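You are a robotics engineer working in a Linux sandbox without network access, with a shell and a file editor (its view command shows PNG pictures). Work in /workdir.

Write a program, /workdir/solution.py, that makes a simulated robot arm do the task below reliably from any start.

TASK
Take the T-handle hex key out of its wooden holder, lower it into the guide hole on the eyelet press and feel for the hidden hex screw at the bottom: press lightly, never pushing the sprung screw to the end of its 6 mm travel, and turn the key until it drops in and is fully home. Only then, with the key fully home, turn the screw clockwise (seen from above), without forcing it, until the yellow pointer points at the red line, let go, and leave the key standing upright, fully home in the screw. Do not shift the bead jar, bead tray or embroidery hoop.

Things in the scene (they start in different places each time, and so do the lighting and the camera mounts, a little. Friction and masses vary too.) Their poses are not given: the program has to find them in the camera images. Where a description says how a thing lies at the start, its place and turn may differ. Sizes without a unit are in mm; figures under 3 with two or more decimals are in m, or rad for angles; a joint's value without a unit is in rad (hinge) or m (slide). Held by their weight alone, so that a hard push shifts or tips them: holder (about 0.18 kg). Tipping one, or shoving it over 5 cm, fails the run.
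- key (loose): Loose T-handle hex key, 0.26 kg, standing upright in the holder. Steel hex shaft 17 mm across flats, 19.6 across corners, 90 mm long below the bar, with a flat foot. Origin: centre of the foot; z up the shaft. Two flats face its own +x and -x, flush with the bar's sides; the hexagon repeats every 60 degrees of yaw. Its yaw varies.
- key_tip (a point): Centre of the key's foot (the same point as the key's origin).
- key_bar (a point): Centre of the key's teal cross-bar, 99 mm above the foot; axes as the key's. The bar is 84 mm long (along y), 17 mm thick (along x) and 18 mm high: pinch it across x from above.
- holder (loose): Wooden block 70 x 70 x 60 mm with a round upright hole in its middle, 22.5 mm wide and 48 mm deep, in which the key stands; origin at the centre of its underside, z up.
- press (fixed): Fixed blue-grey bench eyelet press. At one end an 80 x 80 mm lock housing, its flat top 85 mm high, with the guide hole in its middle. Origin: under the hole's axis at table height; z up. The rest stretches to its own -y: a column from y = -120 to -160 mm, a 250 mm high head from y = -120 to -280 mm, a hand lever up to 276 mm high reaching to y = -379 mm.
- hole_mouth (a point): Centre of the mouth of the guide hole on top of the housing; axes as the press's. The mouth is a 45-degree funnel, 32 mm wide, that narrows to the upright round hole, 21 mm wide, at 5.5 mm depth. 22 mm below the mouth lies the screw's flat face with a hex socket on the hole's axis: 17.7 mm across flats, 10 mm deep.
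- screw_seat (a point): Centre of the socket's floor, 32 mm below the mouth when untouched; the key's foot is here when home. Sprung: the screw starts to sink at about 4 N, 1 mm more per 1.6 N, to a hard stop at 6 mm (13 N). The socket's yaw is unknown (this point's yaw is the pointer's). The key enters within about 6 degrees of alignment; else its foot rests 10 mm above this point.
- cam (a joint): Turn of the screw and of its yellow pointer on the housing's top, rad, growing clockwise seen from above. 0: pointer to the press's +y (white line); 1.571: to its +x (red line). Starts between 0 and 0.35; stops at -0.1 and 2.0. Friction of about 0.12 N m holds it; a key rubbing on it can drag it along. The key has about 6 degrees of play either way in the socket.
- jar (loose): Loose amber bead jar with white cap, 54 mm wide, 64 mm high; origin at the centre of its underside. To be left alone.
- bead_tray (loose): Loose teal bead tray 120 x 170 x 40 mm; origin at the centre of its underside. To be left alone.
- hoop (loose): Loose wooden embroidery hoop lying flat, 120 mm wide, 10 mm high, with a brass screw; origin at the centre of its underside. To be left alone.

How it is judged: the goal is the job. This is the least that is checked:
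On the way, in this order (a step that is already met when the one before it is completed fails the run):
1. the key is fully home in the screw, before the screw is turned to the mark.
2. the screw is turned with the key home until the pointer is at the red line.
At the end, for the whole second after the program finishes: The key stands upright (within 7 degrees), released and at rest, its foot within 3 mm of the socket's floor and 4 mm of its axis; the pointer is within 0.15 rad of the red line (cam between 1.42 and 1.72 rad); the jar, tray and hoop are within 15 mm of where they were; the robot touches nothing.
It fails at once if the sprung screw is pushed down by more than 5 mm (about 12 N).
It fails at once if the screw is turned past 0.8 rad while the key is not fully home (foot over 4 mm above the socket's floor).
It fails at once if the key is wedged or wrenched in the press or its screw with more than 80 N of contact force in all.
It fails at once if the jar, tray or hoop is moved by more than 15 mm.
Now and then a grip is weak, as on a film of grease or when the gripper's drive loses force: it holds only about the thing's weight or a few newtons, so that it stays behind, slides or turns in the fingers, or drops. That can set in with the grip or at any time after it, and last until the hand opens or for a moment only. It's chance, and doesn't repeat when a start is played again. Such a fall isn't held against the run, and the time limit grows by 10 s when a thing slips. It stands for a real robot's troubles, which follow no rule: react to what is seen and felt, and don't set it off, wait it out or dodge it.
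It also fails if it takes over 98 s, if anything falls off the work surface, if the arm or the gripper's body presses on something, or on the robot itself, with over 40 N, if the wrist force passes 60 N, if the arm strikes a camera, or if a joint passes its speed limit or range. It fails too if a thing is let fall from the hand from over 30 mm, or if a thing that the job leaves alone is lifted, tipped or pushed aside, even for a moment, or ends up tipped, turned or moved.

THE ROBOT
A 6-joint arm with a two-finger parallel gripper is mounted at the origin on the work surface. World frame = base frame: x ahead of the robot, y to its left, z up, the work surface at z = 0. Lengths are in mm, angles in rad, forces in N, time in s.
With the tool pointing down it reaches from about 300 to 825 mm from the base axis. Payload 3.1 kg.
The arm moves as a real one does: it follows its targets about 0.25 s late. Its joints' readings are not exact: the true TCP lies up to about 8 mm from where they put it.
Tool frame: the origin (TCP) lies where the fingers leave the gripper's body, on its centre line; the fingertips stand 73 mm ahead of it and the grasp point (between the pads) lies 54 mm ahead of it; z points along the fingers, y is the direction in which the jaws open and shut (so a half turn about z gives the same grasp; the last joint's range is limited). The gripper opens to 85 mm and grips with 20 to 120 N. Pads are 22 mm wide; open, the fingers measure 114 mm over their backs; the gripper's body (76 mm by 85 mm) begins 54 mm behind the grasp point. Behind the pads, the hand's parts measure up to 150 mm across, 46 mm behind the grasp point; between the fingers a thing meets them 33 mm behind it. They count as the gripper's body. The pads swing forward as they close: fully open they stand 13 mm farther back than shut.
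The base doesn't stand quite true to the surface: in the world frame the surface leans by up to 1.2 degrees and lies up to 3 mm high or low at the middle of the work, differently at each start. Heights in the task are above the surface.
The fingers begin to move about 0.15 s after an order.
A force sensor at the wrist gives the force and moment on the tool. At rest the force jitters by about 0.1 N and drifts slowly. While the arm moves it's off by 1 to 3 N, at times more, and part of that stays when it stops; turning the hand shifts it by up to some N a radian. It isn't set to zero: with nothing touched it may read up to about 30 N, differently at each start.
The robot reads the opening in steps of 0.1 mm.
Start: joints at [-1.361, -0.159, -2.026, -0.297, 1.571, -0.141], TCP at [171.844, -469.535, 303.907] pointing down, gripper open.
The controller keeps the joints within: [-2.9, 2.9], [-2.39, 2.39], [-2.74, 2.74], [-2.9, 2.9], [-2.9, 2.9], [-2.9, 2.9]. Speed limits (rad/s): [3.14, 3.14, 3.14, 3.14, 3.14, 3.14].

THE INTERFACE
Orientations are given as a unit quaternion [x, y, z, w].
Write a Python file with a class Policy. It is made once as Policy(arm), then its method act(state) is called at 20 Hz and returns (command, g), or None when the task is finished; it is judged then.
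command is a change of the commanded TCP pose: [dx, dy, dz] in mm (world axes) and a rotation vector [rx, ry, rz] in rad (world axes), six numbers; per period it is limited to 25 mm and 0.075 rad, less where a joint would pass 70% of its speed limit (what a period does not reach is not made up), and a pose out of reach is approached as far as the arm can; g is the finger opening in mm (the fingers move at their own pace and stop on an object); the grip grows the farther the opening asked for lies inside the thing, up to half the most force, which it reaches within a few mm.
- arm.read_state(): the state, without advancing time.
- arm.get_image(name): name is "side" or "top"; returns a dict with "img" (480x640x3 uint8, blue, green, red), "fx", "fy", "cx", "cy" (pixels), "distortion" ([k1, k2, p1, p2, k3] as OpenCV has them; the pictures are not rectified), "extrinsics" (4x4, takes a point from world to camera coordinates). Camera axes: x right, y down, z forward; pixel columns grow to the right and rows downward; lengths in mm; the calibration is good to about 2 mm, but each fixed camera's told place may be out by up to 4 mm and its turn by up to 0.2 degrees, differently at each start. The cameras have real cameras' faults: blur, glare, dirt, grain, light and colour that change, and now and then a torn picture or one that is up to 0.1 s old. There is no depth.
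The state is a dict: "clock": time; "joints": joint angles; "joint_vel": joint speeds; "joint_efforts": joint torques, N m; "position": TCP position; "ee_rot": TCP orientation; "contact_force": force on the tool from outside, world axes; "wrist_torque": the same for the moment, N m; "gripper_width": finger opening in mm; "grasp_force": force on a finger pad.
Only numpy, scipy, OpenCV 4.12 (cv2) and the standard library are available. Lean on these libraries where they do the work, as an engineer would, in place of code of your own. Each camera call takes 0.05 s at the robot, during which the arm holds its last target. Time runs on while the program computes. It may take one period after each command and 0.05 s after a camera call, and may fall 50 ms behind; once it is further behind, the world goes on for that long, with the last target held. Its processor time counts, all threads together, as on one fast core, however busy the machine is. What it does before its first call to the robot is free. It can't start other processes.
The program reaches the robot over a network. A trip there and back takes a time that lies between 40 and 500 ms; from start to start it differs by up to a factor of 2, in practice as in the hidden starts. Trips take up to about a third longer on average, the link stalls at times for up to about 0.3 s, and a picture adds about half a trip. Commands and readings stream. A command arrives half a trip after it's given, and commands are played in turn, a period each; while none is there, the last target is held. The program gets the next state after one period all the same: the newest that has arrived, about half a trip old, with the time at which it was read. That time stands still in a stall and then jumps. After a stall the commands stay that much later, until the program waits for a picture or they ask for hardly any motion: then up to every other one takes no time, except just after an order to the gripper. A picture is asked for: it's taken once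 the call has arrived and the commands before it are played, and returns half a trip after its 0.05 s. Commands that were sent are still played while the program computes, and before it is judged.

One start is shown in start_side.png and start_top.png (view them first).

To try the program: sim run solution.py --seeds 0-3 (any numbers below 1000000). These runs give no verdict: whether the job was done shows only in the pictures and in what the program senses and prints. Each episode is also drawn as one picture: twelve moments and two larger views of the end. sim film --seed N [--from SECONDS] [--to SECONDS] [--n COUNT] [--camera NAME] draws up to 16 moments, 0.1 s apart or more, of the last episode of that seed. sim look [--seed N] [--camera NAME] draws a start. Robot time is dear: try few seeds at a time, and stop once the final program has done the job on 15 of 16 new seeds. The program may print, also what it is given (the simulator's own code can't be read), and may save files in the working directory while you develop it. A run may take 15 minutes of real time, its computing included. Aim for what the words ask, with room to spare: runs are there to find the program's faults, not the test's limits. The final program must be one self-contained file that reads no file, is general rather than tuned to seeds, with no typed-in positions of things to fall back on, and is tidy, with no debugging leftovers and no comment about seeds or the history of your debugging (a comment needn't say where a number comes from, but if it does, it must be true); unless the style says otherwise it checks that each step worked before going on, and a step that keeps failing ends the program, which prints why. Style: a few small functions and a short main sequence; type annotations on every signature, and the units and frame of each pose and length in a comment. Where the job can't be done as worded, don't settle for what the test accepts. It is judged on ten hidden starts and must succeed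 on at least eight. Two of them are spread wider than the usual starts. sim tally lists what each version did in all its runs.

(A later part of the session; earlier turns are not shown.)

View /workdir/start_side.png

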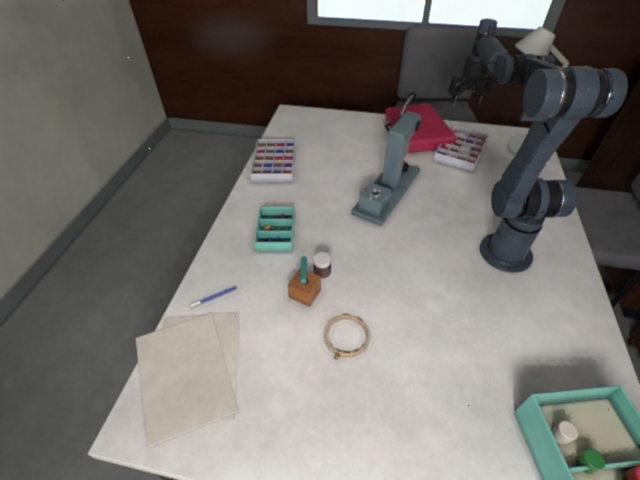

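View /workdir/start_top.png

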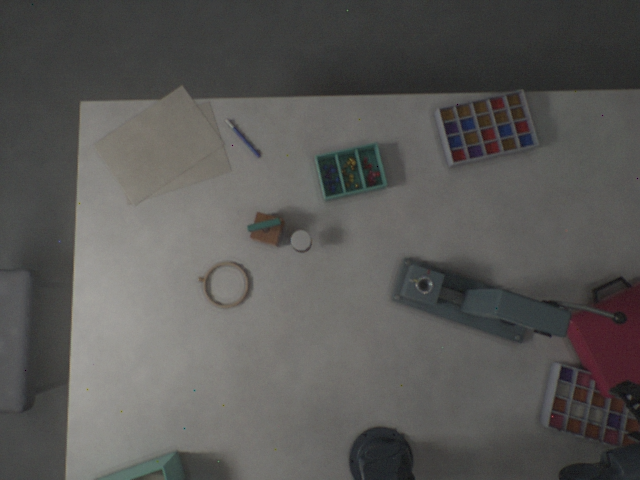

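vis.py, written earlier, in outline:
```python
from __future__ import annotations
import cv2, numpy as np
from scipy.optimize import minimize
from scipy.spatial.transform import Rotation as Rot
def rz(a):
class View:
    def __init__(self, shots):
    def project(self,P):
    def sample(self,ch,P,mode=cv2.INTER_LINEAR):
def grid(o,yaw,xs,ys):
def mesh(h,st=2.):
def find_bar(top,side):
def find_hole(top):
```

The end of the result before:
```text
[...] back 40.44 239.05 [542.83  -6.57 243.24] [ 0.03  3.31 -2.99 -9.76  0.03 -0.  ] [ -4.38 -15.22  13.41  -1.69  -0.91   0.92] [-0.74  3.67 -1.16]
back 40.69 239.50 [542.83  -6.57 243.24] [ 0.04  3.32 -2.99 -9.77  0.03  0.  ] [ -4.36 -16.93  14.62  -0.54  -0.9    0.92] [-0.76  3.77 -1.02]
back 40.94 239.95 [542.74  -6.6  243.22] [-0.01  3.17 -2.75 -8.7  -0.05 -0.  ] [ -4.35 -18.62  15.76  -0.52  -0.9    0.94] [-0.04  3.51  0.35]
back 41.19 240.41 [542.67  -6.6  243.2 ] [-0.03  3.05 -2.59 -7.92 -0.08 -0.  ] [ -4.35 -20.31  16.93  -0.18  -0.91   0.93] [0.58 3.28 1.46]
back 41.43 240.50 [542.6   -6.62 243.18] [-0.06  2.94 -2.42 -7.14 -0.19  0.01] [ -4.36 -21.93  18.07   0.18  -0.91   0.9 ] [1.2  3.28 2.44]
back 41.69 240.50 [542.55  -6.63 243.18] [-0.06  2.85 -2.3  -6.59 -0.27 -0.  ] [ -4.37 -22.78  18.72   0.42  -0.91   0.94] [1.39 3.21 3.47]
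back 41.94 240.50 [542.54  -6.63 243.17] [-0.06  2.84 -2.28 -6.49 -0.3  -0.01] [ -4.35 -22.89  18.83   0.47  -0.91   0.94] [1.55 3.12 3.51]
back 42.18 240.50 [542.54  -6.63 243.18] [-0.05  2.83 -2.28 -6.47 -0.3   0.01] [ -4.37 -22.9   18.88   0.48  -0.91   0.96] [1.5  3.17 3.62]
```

```bash
cd /workdir; cat > vis2.py <<'E'
from vis import *
from scipy.optimize import least_squares
import itertools
def line_response(view,ch,guess,yaw,along,reach):
    a=np.arange(-reach,reach+.01,.25)
    G=grid(guess,yaw,a,a); R=rz(yaw)
    u,v=R[:,along],R[:,1-along]
    return sum(w*view.sample(ch,G+r*u+s*v,cv2.INTER_CUBIC) for r in (30,33.5,37) for s,w in((-1.5,1),(1.5,1),(-9,-1),(9,-1)))/6,G
def fix_mouth(view,guess,yaw,reach):
    b,g,r=cv2.split(view.img)
    w,G=line_response(view,view.grey,guess,yaw,1,reach)
    rr,_=line_response(view,r-g,guess,yaw,0,reach)
    s=np.maximum(w,0)*np.maximum(rr,0)
    i=np.unravel_index(s.argmax(),s.shape)
    return G[i],w[i],rr[i]
def pointer(view,m,yaw,lo,hi):
    b,g,r=cv2.split(view.img)
    a=np.arange(lo-.3,hi+.3,.01)[:,None];rad=np.arange(21,27.1,1)[None]
    P=np.stack([rad*np.sin(a),rad*np.cos(a),0*a*rad+1],-1)@rz(yaw).T+m
    p=view.sample((r+g)/2-b,P,cv2.INTER_CUBIC).mean(1)
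    p=cv2.GaussianBlur(p,(0,0),6).ravel()
    return a[p.argmax(),0],p.max()-np.median(p)
if __name__=='__main__':
    import pickle,glob,time
    np.set_printoptions(precision=2,suppress=True,linewidth=200)
    A=[];B=[]
    for f in sorted(glob.glob('d/p_*')):
        D=pickle.load(open(f,'rb'))['im']
        top=View([d for n,d in D if n=='top']);side=View([d for n,d in D if n=='side'])
        h=find_hole(top)[2];y=press_yaw(top,h)[1];t=time.process_time()
        m,w,r=fix_mouth(top,h,y,4);ms,ws,rs=fix_mouth(side,m,y,14)
        sing=[pointer(View([d]),fix_mouth(View([d]),h,y,4)[0],y,0,.35)[0] for n,d in D if n=='top']
        ss=[(fix_mouth(View([d]),m,y,14)[0]-m)[:2] for n,d in D if n=='side']
        print((m-h)[:2],(ms-m)[:2],np.array([w,r,ws,rs]),np.array(pointer(top,m,y,0,.35)),np.array(sing),np.array(ss).ravel())
        for v,mm,L in((top,m,A),(side,ms,B)):
            g=grid(mm,y,np.arange(50,-50,-.4),np.arange(50,-50,-.4))
            im=v.sample(v.img,g,cv2.INTER_CUBIC)*280;cv2.circle(im,(125,125),40,(0,255,0),1)
            if v is top:
                a=pointer(top,m,y,0,.35)[0];cv2.line(im,(125,125),(int(125-50*np.cos(a)),int(125-50*np.sin(a))),(255,0,0))
            L.append(im)
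    cv2.imwrite('m.png',np.clip(np.vstack([np.hstack(x) for x in(A[:6],B[:6],A[6:],B[6:])]),0,255).astype(np.uint8))
E
python3 vis2.py
```

View /workdir/m.png

```text
[-0.65 -1.25] [ 4.58 -5.37] [0.3  0.18 0.27 0.06] [0.14 0.14] [0.14 0.14 0.14] [ 4.58 -5.37  4.58 -5.37  4.58 -5.37]
[ 0.58 -2.07] [-5.72  1.82] [0.32 0.23 0.33 0.07] [0.32 0.16] [0.32 0.31 0.32] [-5.72  1.82 -5.57  1.5  -5.55  2.29]
[-0.09 -2.85] [1.29 8.49] [0.26 0.26 0.26 0.05] [0.26 0.18] [0.25 0.26 0.25] [1.29 8.49 1.36 8.73 0.98 8.33]
[-0.37 -1.2 ] [-0.82 -5.24] [0.25 0.27 0.27 0.09] [0.13 0.2 ] [0.12 0.13 0.12] [-0.89 -5.48 -0.82 -5.24 -1.06 -5.17]
[0.53 0.16] [1.19 4.11] [0.3  0.19 0.28 0.09] [0.13 0.17] [0.13 0.13 0.13] [0.99 4.4  1.19 4.11 1.19 4.11]
[ 0.84 -1.45] [-0.54  4.73] [0.28 0.22 0.33 0.06] [0.15 0.15] [0.15 0.15 0.15] [-0.54  4.73 -0.54  4.73 -0.54  4.73]
[ 1.93 -0.92] [ 0.5  -0.04] [0.22 0.21 0.2  0.05] [0.23 0.15] [0.23 0.2  0.24] [ 0.5  -0.04  0.95 -0.59  0.75 -0.07]
[ 1.36 -2.29] [-0.56  5.19] [0.26 0.26 0.21 0.06] [0.3  0.17] [0.3 0.3 0.3] [-0.56  5.19 -0.56  5.19 -0.56  5.19]
[ 1.42 -0.73] [-1.31 -3.58] [0.21 0.2  0.22 0.06] [0.12 0.14] [0.12 0.12 0.13] [-1.56 -3.63 -1.31 -3.58 -1.56 -3.63]
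[-0.35 -2.11] [-1.96  8.79] [0.23 0.2  0.24 0.05] [0.3  0.17] [0.3  0.3  0.31] [-1.96  8.79 -1.96  8.79 -2.06  9.28]
[ 1.58 -2.97] [-2.07  7.21] [0.29 0.2  0.25 0.03] [0.05 0.19] [0.05 0.05 0.05] [-2.07  7.21 -1.94  6.67 -1.88  6.91]
[ 0.79 -2.37] [7.75 0.31] [0.25 0.2  0.21 0.05] [0.33 0.15] [0.33 0.34 0.33] [ 7.75  0.31  7.67  0.07  8.06 -0.33]
```

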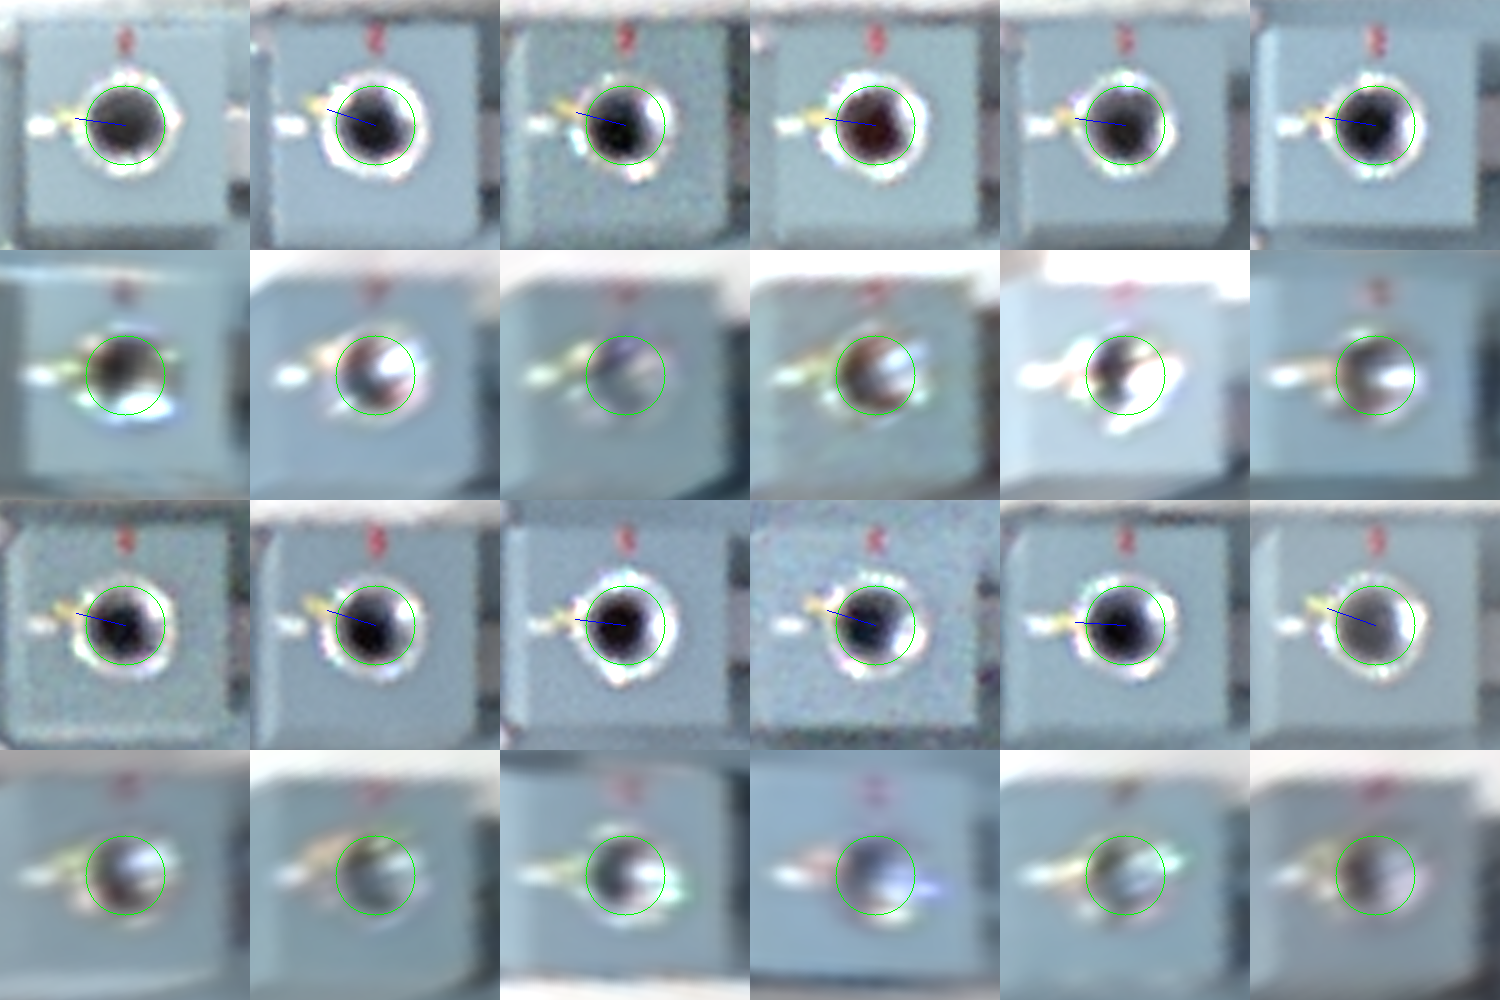

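```bash
cd /workdir; cat > solution.py <<'E'
"""Take the hex key from its holder, seat it in the press's hidden screw and turn that to the red line.

Units: mm, rad, N, N m, s. Positions are in the world (robot base) frame unless a comment says
otherwise; yaws run anticlockwise about world z. The key frame has its origin at the key's foot,
z up the shaft and x along the bar. Steps that move the arm are generators of arm commands.
"""
from __future__ import annotations

from dataclasses import dataclass
from itertools import product
from typing import Any, Callable, Generator

import cv2
import numpy as np
from scipy.optimize import least_squares
from scipy.spatial.transform import Rotation

Vec = np.ndarray
Steps = Generator[Vec, None, Any]

PERIOD = 0.05  # s
UP = np.array([0.0, 0.0, 1.0])
START_TCP = np.array([171.844, -469.535, 303.907])  # mm, the controller's first target
START_YAW = -1.220  # rad, of the tool's x axis at the start

BAR_HALF = np.array([42.0, 8.5, 9.0])  # mm, half sizes of the bar, key frame
BAR_Z = 99.0  # mm, centre of the bar above the foot
TCP_Z = BAR_Z + 55.0  # mm, TCP above the foot of a gripped key
KEY_WEIGHT = 2.55  # N
HOLDER_FLOOR = 12.0  # mm above the table
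MOUTH_Z = 85.0  # mm above the table
FACE_DEPTH, HOME_DEPTH = 22.0, 32.0  # mm below the mouth: the screw's face, the socket's floor
PLAY = 0.21  # rad, of the key in the socket, from flank to flank
RED_LINE = np.pi / 2  # rad of cam

TRAVEL_Z = 235.0  # mm, foot height at which the empty hand clears the press's lever
CARRY_Z = MOUTH_Z + 35.0  # mm, foot height at which the key clears holder, jar and housing
OPEN, SHUT = 56.0, 5.0  # mm, finger openings
FOOT_LEVER = 0.26  # m, from the force sensor to the key's foot
PRESS_FORCE = 5.5  # N, a little over the screw's preload
TIME_LIMIT = 98.0  # s


class Failure(Exception):
    """The job cannot go on."""


class Setback(Exception):
    """A step went wrong, but the hand may safely let go, look and try again."""


# ---------------------------------------------------------------- seeing

def about_z(yaw: float) -> Vec:
    return Rotation.from_rotvec(yaw * UP).as_matrix()


def level_grid(origin: Vec, yaw: float, xs: Vec, ys: Vec) -> Vec:
    """World points of a level grid; xs, ys are mm in the frame at origin, turned by yaw."""
    x, y = np.meshgrid(xs, ys, indexing="ij")
    return np.stack([x, y, 0 * x], -1) @ about_z(yaw).T + origin


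def work_area(z: float) -> Vec:
    """World points, 2 mm apart at height z (mm), that cover the arm's reach over the table."""
    return level_grid(z * UP, 0.0, np.arange(250, 860, 2.0), np.arange(-420, 500, 2.0))


class View:
    """The mean of some pictures from one camera, as colour maps relative to the table's white."""

    def __init__(self, arm: Any, name: str, count: int) -> None:
        shots = [arm.get_image(name) for _ in range(count)]
        self.cam = shots[0]
        self.rot, self.shift = self.cam["extrinsics"][:3, :3], self.cam["extrinsics"][:3, 3]
        self.eye = -self.rot.T @ self.shift  # mm, the camera's place
        img = np.mean([shot["img"] for shot in shots], axis=0, dtype=np.float32)
        table = self.sample(img, work_area(0.0)[::5, ::5]).reshape(-1, 3)
        unclipped = table[(table.sum(1) >= np.percentile(table.sum(1), 30)) & (table.max(1) < 250)]
        blue, green, red = cv2.split(img / np.median(unclipped if len(unclipped) > 200 else table, axis=0))
        self.grey = (blue + green + red) / 3
        self.teal = green - 0.35 * red - 0.65 * blue  # about zero on grey, wood and the press
        self.warm, self.red, self.yellow = red - blue, red - green, (red + green) / 2 - blue

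    def project(self, points: Vec) -> Vec:
        """Pixels of world points (mm). Written out because cv2.projectPoints is slow on large grids."""
        k1, k2, p1, p2, k3 = self.cam["distortion"]
        local = points @ self.rot.T + self.shift
        x, y = local[..., 0] / local[..., 2], local[..., 1] / local[..., 2]
        r2 = x * x + y * y
        radial = 1 + r2 * (k1 + r2 * (k2 + r2 * k3))
        u = x * radial + 2 * p1 * x * y + p2 * (r2 + 2 * x * x)
        v = y * radial + 2 * p2 * x * y + p1 * (r2 + 2 * y * y)
        return np.stack([self.cam["fx"] * u + self.cam["cx"], self.cam["fy"] * v + self.cam["cy"]], -1)

    def sample(self, channel: Vec, points: Vec) -> Vec:
        """A colour map's values at a grid of world points (mm)."""
        pixels = self.project(points).astype(np.float32)
        return cv2.remap(channel, pixels, None, cv2.INTER_CUBIC, borderMode=cv2.BORDER_REPLICATE)

    def at_height(self, point: Vec, z: float) -> Vec:
        """The world point at height z (mm) that lies on the line of sight through point (mm)."""
        return self.eye + (point - self.eye) * (z - self.eye[2]) / (point[2] - self.eye[2])

    def broadside(self, point: Vec) -> float:
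        """The yaw (rad) at which a bar at point (mm) lies square to the line of sight."""
        return float(np.arctan2(point[0] - self.eye[0], self.eye[1] - point[1]))


def peak(score: Vec) -> tuple[int, ...]:
    return np.unravel_index(score.argmax(), score.shape)


def find_hole(top: View) -> Vec:
    """Rough centre of the mouth (mm): a dark disc in a bright ring."""
    area = work_area(MOUTH_Z)
    radius = np.hypot(*np.mgrid[-36:37:2, -36:37:2])
    pattern = cv2.GaussianBlur(np.select([radius < 12, radius < 21], [-1.0, 0.7]).astype(np.float32), (0, 0), 1)
    score = cv2.matchTemplate(top.sample(top.grey, area), pattern, cv2.TM_CCOEFF_NORMED)
    if score.max() < 0.45:
        raise Failure("the guide hole is not to be seen")
    return area[18:, 18:][peak(score)]


def find_press_yaw(top: View, mouth: Vec) -> float:
    """The press's yaw (rad): its dark, bluish body gives the side, its long edges the angle."""
    body = top.grey + 2 * top.warm
    across, along = np.arange(-85, 86, 1.5), np.arange(-200, 50, 3.0)  # mm, press frame
    rough = min(np.radians(np.arange(-180, 180, 3)),
                key=lambda yaw: top.sample(body, level_grid(mouth, yaw, across[30:84:3], along[:50:2])).mean())
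    return max(rough + np.radians(np.arange(-18, 18.1, 0.5)),
               key=lambda yaw: np.square(np.diff(top.sample(top.grey, level_grid(mouth, yaw, across, along)).mean(1))).sum())


def centre_on_lines(view: View, guess: Vec, yaw: float, reach: float) -> Vec:
    """Where the white and red lines point to (mm), within reach (mm) of guess: the mouth in this view."""
    offsets = np.arange(-reach, reach + 0.1, 0.25)
    candidates = level_grid(guess, yaw, offsets, offsets)
    x, y, _ = about_z(yaw).T
    score = np.ones(candidates.shape[:2])
    for channel, along, across in ((view.grey, y, x), (view.red, x, y)):
        ridge = sum(sign * view.sample(channel, candidates + r * along + s * across)
                    for r in (31.5, 34.5, 37.5) for s, sign in ((-9, -1), (-1.5, 1), (1.5, 1), (9, -1)))
        score *= np.maximum(ridge, 0)
    if score.max() <= 0:
        raise Failure("the lines on the lock housing are not to be seen")
    return candidates[peak(score)]


@dataclass
class Press:
    """The press as the cameras see it; each has its own calibration error, hence its own mouth (mm)."""
    yaw: float  # rad
    mouth_top: Vec
    mouth_side: Vec
    backdrop: Vec  # the side camera's teal map without the key at the press


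def find_press(top: View, side: View) -> Press:
    rough = find_hole(top)
    yaw = find_press_yaw(top, rough)
    mouth = centre_on_lines(top, rough, yaw, 5.0)
    return Press(yaw, mouth, centre_on_lines(side, mouth, yaw, 16.0), side.teal)


def read_pointer(top: View, press: Press) -> float | None:
    """The cam angle (rad), or None if the pointer is hidden."""
    cams = np.arange(-0.4, 2.3, 0.01)
    rays = np.stack([np.sin(cams), np.cos(cams), 0 * cams], -1) @ about_z(press.yaw).T
    arcs = press.mouth_top + UP + rays[:, None] * np.arange(21.0, 27.1)[:, None]
    yellow = cv2.GaussianBlur(top.sample(top.yellow, arcs).mean(1), (0, 0), 6).ravel()
    return float(cams[yellow.argmax()]) if yellow.max() - np.median(yellow) > 0.07 else None


def find_bar(top: View, z: float, prior: Callable[[Vec], Vec], on_wood: bool) -> tuple[Vec, float]:
    """Rough centre (mm) at height z and yaw (rad) of a teal bar; prior weights world points."""
    area = work_area(z)
    weight = np.maximum(prior(area), 0)
    teal, warm = top.sample(top.teal, area), top.sample(top.warm, area)
    x, y = np.mgrid[-56:57:2, -56:57:2]
    yaws, scores = np.arange(0, np.pi, np.pi / 18), []
    for yaw in yaws:
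        u, v = abs(x * np.cos(yaw) + y * np.sin(yaw)), abs(y * np.cos(yaw) - x * np.sin(yaw))
        masks = (u < 42) & (v < 8.5), (u < 54) & (v < 20) & ((u > 44) | (v > 11)), (u < 25) & (v > 11) & (v < 28)
        bar, rim, flanks = (mask / mask.sum() for mask in masks)
        score = weight * np.maximum(cv2.filter2D(teal, -1, bar - rim), 0)
        scores.append(score * np.maximum(cv2.filter2D(warm, -1, flanks - bar), 0) if on_wood else score)
    turn, row, col = peak(np.array(scores))
    return area[row, col], yaws[turn]


def silhouette(view: View, pixels: Vec, centre: Vec, axes: Vec, half: Vec) -> Vec:
    """How far each pixel is covered, 0 to 1, by a box with this centre (mm), axes and half sizes (mm)."""
    corners = view.project(centre + (np.array(list(product((-1, 1), repeat=3))) * half) @ axes.T)
    hull = corners[cv2.convexHull(corners.astype(np.float32), returnPoints=False).ravel()]
    edges = np.roll(hull, -1, 0) - hull
    inward = edges[:, ::-1] * [-1, 1] / np.linalg.norm(edges, axis=1, keepdims=True)
    return 0.5 + 0.5 * np.tanh((pixels @ inward.T - (hull * inward).sum(1)).min(1))


@dataclass
class Bar:
    centre: Vec  # mm, on the line of sight to the bar's centre
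    yaw: float  # rad
    tilt: float  # rad, about the key frame's y
    grip: float  # mm, where the fingers are along the key frame's x
    match: float  # 0 to 1, the share of the teal around it that the fit explains


def fit_bar(view: View, guess: Vec, yaw: float, backdrop: Vec | None = None, held: bool = False) -> Bar:
    """Fit the bar's outline near guess (mm): its yaw if it stands free, its tilt and grip if it is held."""
    col, row = view.project(guess).round().astype(int)
    rows, cols = np.mgrid[row - 22:row + 23, col - 24:col + 25].reshape(2, -1)
    rows, cols = rows.clip(0, 479), cols.clip(0, 639)
    pixels, seen = np.stack([cols, rows], -1).astype(float), view.teal[rows, cols]
    behind = 0 * seen if backdrop is None else backdrop[rows, cols]

    def misfit(p: Vec) -> Vec:  # p: shift in the picture's plane (mm), angle (deg), grip (mm), colour
        centre, angle = guess + p[:2] @ view.rot[:2], np.radians(p[2])
        axes = Rotation.from_euler("ZY", [yaw, angle] if held else [yaw + angle, 0]).as_matrix()
        bar = silhouette(view, pixels, centre, axes, BAR_HALF - 0.5)
        drawn = bar * p[4] + (1 - bar) * behind
        if held:
            fingers = centre + p[3] * axes[:, 0] + 15 * UP
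            drawn *= 1 - silhouette(view, pixels, fingers, about_z(yaw), np.array([12.5, 20.0, 35.0]))
        return drawn - seen

    colour = max(np.percentile(seen - behind, 97), 0.02)
    starts = [np.array([u, v, 0, 0, colour]) for u, v in product(np.arange(-18.0, 19.0, 6.0), repeat=2)]
    start = min(starts, key=lambda p: np.square(misfit(p)).sum())
    p = least_squares(misfit, start, x_scale=[1, 1, 1, 1, 0.02], loss="soft_l1", f_scale=colour / 2, max_nfev=20).x
    match = 1 - np.square(misfit(p)).sum() / np.square(misfit(p * [1, 1, 1, 1, 0])).sum()
    angle = np.radians(p[2])
    return Bar(guess + p[:2] @ view.rot[:2], yaw if held else yaw + angle, angle if held else 0.0, p[3],
               match if p[4] > 0.03 else 0.0)


def key_in_holder(top: View, side: View, press: Press) -> tuple[Vec, float] | None:
    """Foot (mm) and yaw (rad) of the key, if it stands in its holder."""
    z = HOLDER_FLOOR + BAR_Z
    wood = cv2.blur(side.warm, (15, 15))
    rough, yaw = find_bar(top, z + 7, lambda area: side.sample(wood, area - 85 * UP), on_wood=True)
    bar = fit_bar(top, top.at_height(rough, z), yaw)
    if bar.match < 0.1:
        return None
    shared_error = (press.mouth_side - press.mouth_top) * [0.5, 0.25, 0]
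    return top.at_height(bar.centre, z) - BAR_Z * UP + shared_error, bar.yaw


def key_in_press(top: View, side: View, press: Press) -> tuple[float, float] | None:
    """Depth of the foot below the mouth (mm) and yaw (rad) of the key, if it stands in the guide hole."""
    rise = (BAR_Z - HOME_DEPTH) * UP
    z = MOUTH_Z + rise[2]
    rough, yaw = find_bar(top, z + 7, lambda area: np.linalg.norm(area - press.mouth_top, axis=-1) < rise[2] + 10, False)
    above = fit_bar(top, top.at_height(rough, z), yaw)
    lean = top.at_height(above.centre, z) - press.mouth_top - rise
    beside = fit_bar(side, press.mouth_side + rise + lean, above.yaw, press.backdrop)
    if min(above.match, beside.match) < 0.15 or np.linalg.norm(lean) > 16:
        return None
    heights = z + np.arange(-15, 35, 0.25)
    gaps = [top.at_height(above.centre, h) - press.mouth_top - side.at_height(beside.centre, h) + press.mouth_side
            for h in heights]
    return MOUTH_Z + BAR_Z - heights[np.linalg.norm(gaps, axis=1).argmin()], above.yaw


# ---------------------------------------------------------------- moving and feeling

class Hand:
    """The arm, steered by the foot (mm) and yaw (rad) of the upright key that it holds or is to hold."""

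    def __init__(self) -> None:
        self.state: dict[str, Any] = {}
        self.opening = OPEN  # mm
        self.offset, self.tilt = TCP_Z * UP, 0.0  # the TCP (mm) and the tool's turn about y (rad), key frame
        self.foot, self.yaw = START_TCP - self.offset, START_YAW  # the target
        self.tcp, self.rot = self.tool_pose()  # the target as last sent
        self.zero = np.zeros(6)  # wrist force (N) and moment (N m) with nothing touched

    def tool_pose(self) -> tuple[Vec, Rotation]:
        return self.foot + about_z(self.yaw) @ self.offset, Rotation.from_euler("ZYX", [self.yaw, self.tilt, np.pi])

    def command(self) -> Vec:
        """The change of the TCP's pose that takes it to the present target."""
        tcp, rot = self.tool_pose()
        change = np.r_[tcp - self.tcp, (rot * self.rot.inv()).as_rotvec()]
        self.tcp, self.rot = tcp, rot
        return change

    def set_grip(self, offset: Vec, tilt: float) -> None:
        """Take note of how the key lies in the hand; the TCP stays where it is."""
        self.foot = self.foot + about_z(self.yaw) @ (self.offset - offset)
        self.offset, self.tilt = offset, tilt

    def yaw_now(self) -> float:
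        x_axis = Rotation.from_quat(self.state["ee_rot"]).apply([1.0, 0.0, 0.0])
        return self.yaw + (np.arctan2(x_axis[1], x_axis[0]) - self.yaw + np.pi) % (2 * np.pi) - np.pi

    def foot_now(self) -> Vec:
        return self.state["position"] - about_z(self.yaw_now()) @ self.offset

    def wrench(self) -> Vec:
        """Force (N) and moment (N m) on the key, world axes."""
        return np.r_[self.state["contact_force"], self.state["wrist_torque"]] - self.zero

    def side_force(self) -> Vec:
        """Level force on the foot (N), taken from the moment, which drifts less than the force."""
        wrench = self.wrench()
        return np.array([-wrench[4], wrench[3], 0.0]) / FOOT_LEVER

    def twist(self) -> float:
        """Moment about the key's shaft (N m), anticlockwise."""
        arm = about_z(self.yaw) @ self.offset / 1000
        return self.wrench()[5] + np.cross(arm, self.side_force())[2]

    def check_held(self) -> None:
        if not 12.0 < self.state["gripper_width"] < 21.0:
            raise Setback("the bar is not squarely between the fingers")


def pause(hand: Hand, seconds: float) -> Steps:
    for _ in range(round(seconds / PERIOD)):
        yield hand.command()


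def move(hand: Hand, foot: Vec, yaw: float, speed: float) -> Steps:
    """Ease the target to foot (mm) and yaw (rad) on an arc about the base, at speed (mm/s) on average."""
    start, goal = (np.array([np.hypot(p[0], p[1]), np.arctan2(p[1], p[0]), p[2], a])
                   for p, a in ((hand.foot, hand.yaw), (foot, yaw)))
    seconds = max(np.linalg.norm(foot - hand.foot) / speed, abs(yaw - hand.yaw) / 0.9) + 0.2
    for t in np.linspace(0, 1, round(seconds / PERIOD) + 1)[1:]:
        radius, azimuth, z, hand.yaw = start + (goal - start) * t * t * (3 - 2 * t)
        hand.foot = np.array([radius * np.cos(azimuth), radius * np.sin(azimuth), z])
        yield hand.command()


def arrive(hand: Hand, within: float) -> Steps:
    """Wait until the arm is within so many mm of its target; make up for any motion that it cut short."""
    for tick in range(1, 121):
        if np.linalg.norm(hand.state["position"] - hand.tcp) < within and abs(hand.yaw_now() - hand.yaw) < 0.02:
            return
        if tick % 50 == 0:
            foot, yaw = hand.foot, hand.yaw
            hand.foot, hand.yaw = hand.foot_now(), hand.yaw_now()
            hand.tcp, hand.rot = hand.state["position"], Rotation.from_quat(hand.state["ee_rot"])
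            yield from move(hand, foot, yaw, 60)
        yield hand.command()
    raise Failure("the arm does not reach its target")


def tare(hand: Hand) -> Steps:
    readings = []
    for _ in range(6):
        yield hand.command()
        readings.append(hand.wrench())
    hand.zero = hand.zero + np.median(readings, axis=0)


def bear_down(hand: Hand, lowest: float, hurry: float = 0.0) -> None:
    """Lower the target, to no less than lowest (mm), until the foot presses with about PRESS_FORCE.

    The target leads the measured height by a bounded distance (hurry adds mm to it), so late or
    stalled readings cannot build up force. It never rises: the joints stick at each reversal.
    """
    push = max(hand.wrench()[2], 0.0)
    lead = 0.8 + 0.27 * (PRESS_FORCE - push) + (hurry if push < 1.5 else 0.0)
    hand.foot[2] = min(hand.foot[2], max(hand.foot_now()[2] - lead, lowest))


def give_way(hand: Hand) -> None:
    """Drift sideways with the force on the foot, so that the funnel and the guide centre the key."""
    force = hand.side_force()
    size = np.linalg.norm(force)
    if size > 25 or abs(hand.twist()) > 0.35:
        raise Setback("the key binds")
    if size > 0.7:
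        hand.foot += force / size * min(0.3 * (size - 0.7), 3.0) * PERIOD


# ---------------------------------------------------------------- the steps of the job

def grip(hand: Hand, foot: Vec, yaw: float) -> Steps:
    """Come down on the standing key with this foot (mm) and yaw (rad) and pinch its bar."""
    yield from move(hand, np.r_[hand.foot[:2], TRAVEL_Z], hand.yaw, 200)
    yield from move(hand, np.r_[foot[:2], TRAVEL_Z], yaw, 330)
    yield from move(hand, foot + 45 * UP, yaw, 200)
    yield from arrive(hand, 4.0)
    yield from move(hand, foot, yaw, 70)
    yield from arrive(hand, 1.2)
    yield from tare(hand)
    hand.zero[2] -= KEY_WEIGHT
    hand.opening = SHUT
    for _ in range(40):
        yield hand.command()
        if hand.state["gripper_width"] < 19:
            break
    yield from pause(hand, 0.3)
    hand.check_held()
    if hand.state["grasp_force"] < 20:
        raise Setback("the grip is weak")


def touch_housing(hand: Hand, spot: Vec, yaw: float) -> Steps:
    """Stand the key on the housing's top at spot (mm); returns the foot's height (mm) there."""
    yield from move(hand, np.r_[spot[:2], CARRY_Z], yaw, 200)
    yield from move(hand, spot + 13 * UP, yaw, 50)
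    yield from arrive(hand, 1.2)
    yield from tare(hand)
    for _ in range(240):
        hand.check_held()
        if hand.wrench()[2] > 2.0:
            yield from pause(hand, 0.6)
            return hand.foot_now()[2]
        bear_down(hand, spot[2] - 25)
        yield hand.command()
    raise Failure("the key's foot does not meet the housing")


def gauge(arm: Any, hand: Hand, press: Press) -> Steps:
    """Find the mouth in the arm's own coordinates (mm), and how the key lies in the hand.

    Touching the housing gives the height; a side picture of the bar then gives the rest.
    """
    spot = press.mouth_top + about_z(press.yaw) @ [-27.0, -20.0, 0.0]
    yaw = press.yaw
    side = None
    for _ in range(3):
        yaw = hand.broadside
        height = yield from touch_housing(hand, spot, yaw)
        side = View(arm, "side", 2)
        guess = spot + press.mouth_side - press.mouth_top + BAR_Z * UP
        bar = fit_bar(side, guess, yaw, press.backdrop, held=True)
        if bar.match < 0.3:
            raise Failure("the key is not to be seen in the hand")
        centre = side.at_height(bar.centre, MOUTH_Z + BAR_Z)
        mouth = hand.state["position"] - bar.grip * about_z(yaw)[:, 0] + press.mouth_side - centre
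        mouth[2] = height
        hand.set_grip(np.array([bar.grip, 0.0, TCP_Z]), 0.0)
        yield from move(hand, hand.foot + 18 * UP, yaw, 60)
        yield from pause(hand, 0.3)
        return mouth


def enter_guide(hand: Hand, mouth: Vec, yaw: float) -> Steps:
    """Lower the key through the funnel at mouth (mm) into the round hole."""
    yield from move(hand, mouth + 16 * UP, yaw, 60)
    yield from move(hand, mouth + 2 * UP, yaw, 40)
    yield from arrive(hand, 1.0)
    yield from tare(hand)
    for _ in range(200):
        hand.check_held()
        if mouth[2] - hand.foot_now()[2] > 9:
            return
        bear_down(hand, mouth[2] - 14)
        give_way(hand)
        yield hand.command()
    raise Failure("the key does not enter the guide hole")


def seat(hand: Hand, mouth_z: float) -> Steps:
    """Press lightly and swing the key to and fro until it has dropped in and rests on the socket's floor."""
    first_yaw, way, resting = hand.yaw, -1.0, 0
    for _ in range(520):
        hand.check_held()
        depth, push = mouth_z - hand.foot_now()[2], hand.wrench()[2]
        resting = resting + 1 if push > 3.5 else 0
        if depth > HOME_DEPTH - 2 and resting > 6:
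            return
        if push > 10:
            raise Setback("the key presses too hard")
        if FACE_DEPTH - 3 < depth < FACE_DEPTH + 4 and resting > 4:
            way = 1.0 if hand.yaw < first_yaw - 1.2 else -1.0 if hand.yaw > first_yaw else way
            if way * (hand.yaw - hand.yaw_now()) < 0.13:
                hand.yaw += way * 0.25 * PERIOD
        bear_down(hand, mouth_z - HOME_DEPTH - 4.5, hurry=2.0 if depth < FACE_DEPTH - 8 else 0.0)
        give_way(hand)
        yield hand.command()
    raise Setback("the key does not go home")


def turn(hand: Hand, mouth_z: float, angle: float) -> Steps:
    """Take up the play, then turn the screw clockwise by angle (rad), keeping the key home."""
    way = -np.sign(angle)
    first_yaw, idle = hand.yaw_now(), hand.twist()
    flank, loaded = None, 0
    goal = first_yaw + way * PLAY / 2 - angle
    for _ in range(300):
        hand.check_held()
        yaw = hand.yaw_now()
        loaded = loaded + 1 if way * (idle - hand.twist()) > 0.06 else 0
        if flank is None and loaded == 2 and abs(yaw - first_yaw) < PLAY + 0.08:
            flank, goal = yaw, yaw - angle
        if way * (goal - yaw) < 0.01:
            return
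        if hand.wrench()[2] > 10:
            raise Setback("the key presses too hard")
        rate = 0.2 if flank is None and abs(yaw - first_yaw) < PLAY + 0.08 else 0.45  # rad/s
        hand.yaw += np.clip(goal - hand.yaw, -rate * PERIOD, rate * PERIOD)
        bear_down(hand, mouth_z - HOME_DEPTH - 4.5)
        give_way(hand)
        yield hand.command()
    raise Setback("the hand does not finish the turn")


def stand_back(hand: Hand) -> Steps:
    """Let go, rise and swing out of both cameras' sight of the key."""
    hand.opening = OPEN
    for _ in range(40):
        yield hand.command()
        if hand.state["gripper_width"] > OPEN - 12:
            break
    hand.set_grip(TCP_Z * UP, 0.0)
    yield from move(hand, np.r_[hand.foot[:2], TRAVEL_Z], hand.yaw, 170)
    aside = about_z(-0.35)[:2, :2] @ hand.foot[:2] * min(1.0, 550 / np.linalg.norm(hand.foot[:2]))
    yield from move(hand, np.r_[aside, TRAVEL_Z], hand.yaw - 0.35, 280)
    yield from arrive(hand, 25.0)


def nearest_yaw(yaw: float, wanted: float) -> float:
    """The yaw (rad) nearest to wanted that gives the same grip."""
    return wanted + (yaw - wanted + np.pi / 2) % np.pi - np.pi / 2


def job(arm: Any, hand: Hand) -> Steps:
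    top, side = View(arm, "top", 3), View(arm, "side", 2)
    press = find_press(top, side)
    hand.broadside = side.broadside(press.mouth_side)
    mouth = None
    for _ in range(5):
        cam = read_pointer(top, press)
        standing = key_in_press(top, side, press) if mouth is not None else None
        print("look", hand.state["clock"], cam, standing)
        if standing and standing[0] > HOME_DEPTH - 5 and cam is not None and abs(cam - RED_LINE) < 0.09:
            return
        try:
            if standing:
                depth = HOME_DEPTH if standing[0] > HOME_DEPTH - 5 else FACE_DEPTH
                yield from grip(hand, mouth - depth * UP, nearest_yaw(standing[1], hand.yaw + 0.35))
            else:
                foot, yaw = key_in_holder(top, side, press)
                azimuth = np.arctan2(foot[1], foot[0])
                yield from grip(hand, foot, nearest_yaw(yaw, azimuth - 0.8))
                yield from move(hand, np.r_[foot[:2], CARRY_Z], hand.yaw, 90)
                yield from arrive(hand, 25.0)
                hand.check_held()
                mouth = yield from gauge(arm, hand, press)
                azimuth = np.arctan2(mouth[1], mouth[0])
                yield from enter_guide(hand, mouth, np.clip(press.yaw + 0.52, azimuth + 0.2, azimuth + 2.3))
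            yield from seat(hand, mouth[2])
            yield from turn(hand, mouth[2], RED_LINE - cam)
            print("mouth err", hand.foot_now() - mouth)
            mouth[:2] = hand.foot_now()[:2]
        except Setback as why:
            print(f"Trying again: {why}.")
        yield from stand_back(hand)
        top, side = View(arm, "top", 3), View(arm, "side", 1)
    raise Failure("too many tries")


class Policy:
    def __init__(self, arm: Any) -> None:
        cv2.setNumThreads(1)
        self.hand = Hand()
        self.steps = job(arm, self.hand)

    def act(self, state: dict[str, Any]) -> tuple[Vec, float] | None:
        self.hand.state = state
        try:
            return next(self.steps), self.hand.opening
        except StopIteration:
            print("Done: the key is home and the pointer is at the red line.")
        except Failure as why:
            print(f"Stopped: {why}.")
        return None
E
cat > wrap.txt <<'E'

import pickle as _pk, time as _tm, traceback as _tb
_P=Policy; _LOG=[]; _PICS=[]; _FITS=[]; _H=[]
_fb=fit_bar
def fit_bar(view,guess,yaw,backdrop=None,held=False):
    b=_fb(view,guess,yaw,backdrop,held)
    print(' fit',np.round(b.centre-guess,1),'yaw %.3f tilt %.1f grip %.1f match %.2f'%(b.yaw,np.degrees(b.tilt),b.grip,b.match));return b
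class _Arm:
    def __init__(s,a): s.a=a
    def get_image(s,n):
        d=s.a.get_image(n);_PICS.append((len(_LOG),n,d));return d
    def read_state(s): return s.a.read_state()
class Policy(_P):
    def __init__(s,arm): super().__init__(_Arm(arm))
    def act(s,st):
        try: r=super().act(st)
        except Exception: _tb.print_exc(); print(_tb.format_exc()); r=None
        g=s.steps;n=[]
        while g is not None and hasattr(g,'gi_code'): n.append(g.gi_code.co_name);g=g.gi_yieldfrom
        h=s.hand
        _LOG.append(dict(n=n[1:],st=st,foot=h.foot.copy(),yaw=h.yaw,fn=h.foot_now(),yn=h.yaw_now(),w=h.wrench(),sf=h.side_force(),tw=h.twist(),g=h.opening))
        if r is None:
            nm='%d'%(_tm.time_ns()//1000%10**11);print('log',nm)
            _pk.dump((_LOG,_PICS),open('/workdir/d/r_%s.pk'%nm,'wb'))
        return r
E
cat > go.sh <<'E'
cat solution.py wrap.txt > dbg.py; sim run dbg.py --seeds $1 | tee -a runs.txt | grep -v drawn
E
cat > lg.py <<'E'
import pickle,sys,numpy as np
np.set_printoptions(precision=1,suppress=True,linewidth=200,sign=' ',floatmode='fixed')
L,_=pickle.load(open('d/r_%s.pk'%sys.argv[1],'rb'))
k=int(sys.argv[2]) if len(sys.argv)>2 else 6
t0,t1=map(float,sys.argv[3:5]) if len(sys.argv)>3 else (None,None)
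for i,l in enumerate(L):
    ch=i+1==len(L) or L[i+1]['n'][:1]!=l['n'][:1]
    t=l['st']['clock']
    sel=(l['n'][-1:] in(['enter_guide'],['seat'],['turn'])) if t0 is None else t0<=t<=t1
    if (ch and t0 is None) or (sel and i%k==0):
        print('%-8s %5.2f'%('/'.join(x[:5] for x in l['n']),t),l['fn'],l['foot']-l['fn'],'y %.3f %.2f fz %4.1f'%(l['yn'],l['yaw']-l['yn'],l['w'][2]),l['sf'][:2],'tw %3.0f w %.1f %.0f'%(l['tw']*1e3,l['st']['gripper_width'],l['st']['grasp_force']))
E
cat > off.py <<'E'
import pickle,glob,time,numpy as np
from solution import *
np.set_printoptions(precision=2,suppress=True,linewidth=200)
class A:
    def __init__(s,D): s.q={n:[d for m,d in D if m==n] for n in('top','side')}
    def get_image(s,n): return s.q[n].pop(0)
if __name__=='__main__':
  for f in sorted(glob.glob('d/p_*')):
    a=A(pickle.load(open(f,'rb'))['im']);t=time.process_time()
    top,side=View(a,'top',3),View(a,'side',2);p=find_press(top,side)
    k=key_in_holder(top,side,p);t=time.process_time()-t
    b=fit_bar(top,k[0]+[0,0,99],k[1])
    print(p.mouth_top,p.mouth_side-p.mouth_top,'%.2f %.2f'%(p.yaw,read_pointer(top,p)),k[0],'%.2f m%.2f t%.2f'%(k[1],b.match,t),key_in_press(top,side,p))
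E
python3 off.py
```

```text
[584.95  90.36  85.  ] [ 5.05 -5.22  0.  ] 0.31 0.16 [400.29 192.39  12.  ] 1.06 m0.92 t0.79 None
[576.49   3.69  85.  ] [-6.04  1.67  0.  ] -0.35 0.32 [537.06 190.45  12.  ] 1.45 m0.58 t0.74 None
[ 567.6  -111.02   85.  ] [1.14 8.02 0.  ] -0.30 0.27 [559.96 177.48  12.  ] 1.82 m0.82 t0.44 None
[557.25  42.4   85.  ] [-0.82 -5.24  0.  ] -0.30 0.14 [525.44 249.73  12.  ] 1.31 m0.76 t0.47 None
[582.  40.  85.] [0.98 4.14 0.  ] -0.17 0.14 [428.21  50.25  12.  ] 2.26 m0.91 t0.51 None
[460.62 -37.97  85.  ] [-0.8   4.96  0.  ] 0.06 0.16 [708.45 115.19  12.  ] 1.56 m0.65 t0.58 None
[553.61 -73.65  85.  ] [0.77 0.18 0.  ] -0.09 0.23 [550.09 189.98  12.  ] 2.14 m0.83 t0.48 None
[621.02 -94.73  85.  ] [-0.81  5.24  0.  ] -0.18 0.30 [540.8   51.96  12.  ] 1.32 m0.93 t0.51 None
[440.98 -47.08  85.  ] [-0.97 -4.02  0.  ] 0.20 0.14 [532.05  76.32  12.  ] 1.47 m0.92 t0.50 None
[ 505.2  -176.45   85.  ] [-1.67  8.59  0.  ] 0.19 0.31 [609.48 228.98  12.  ] 1.03 m0.73 t0.53 None
[ 555.21 -123.39   85.  ] [-2.01  7.46  0.  ] -0.24 0.06 [566.49  92.1   12.  ] 0.96 m0.94 t0.49 None
[ 472.23 -180.45   85.  ] [ 8.06 -0.33  0.  ] -0.32 0.34 [440.33  55.41  12.  ] 2.14 m0.94 t0.56 None
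```

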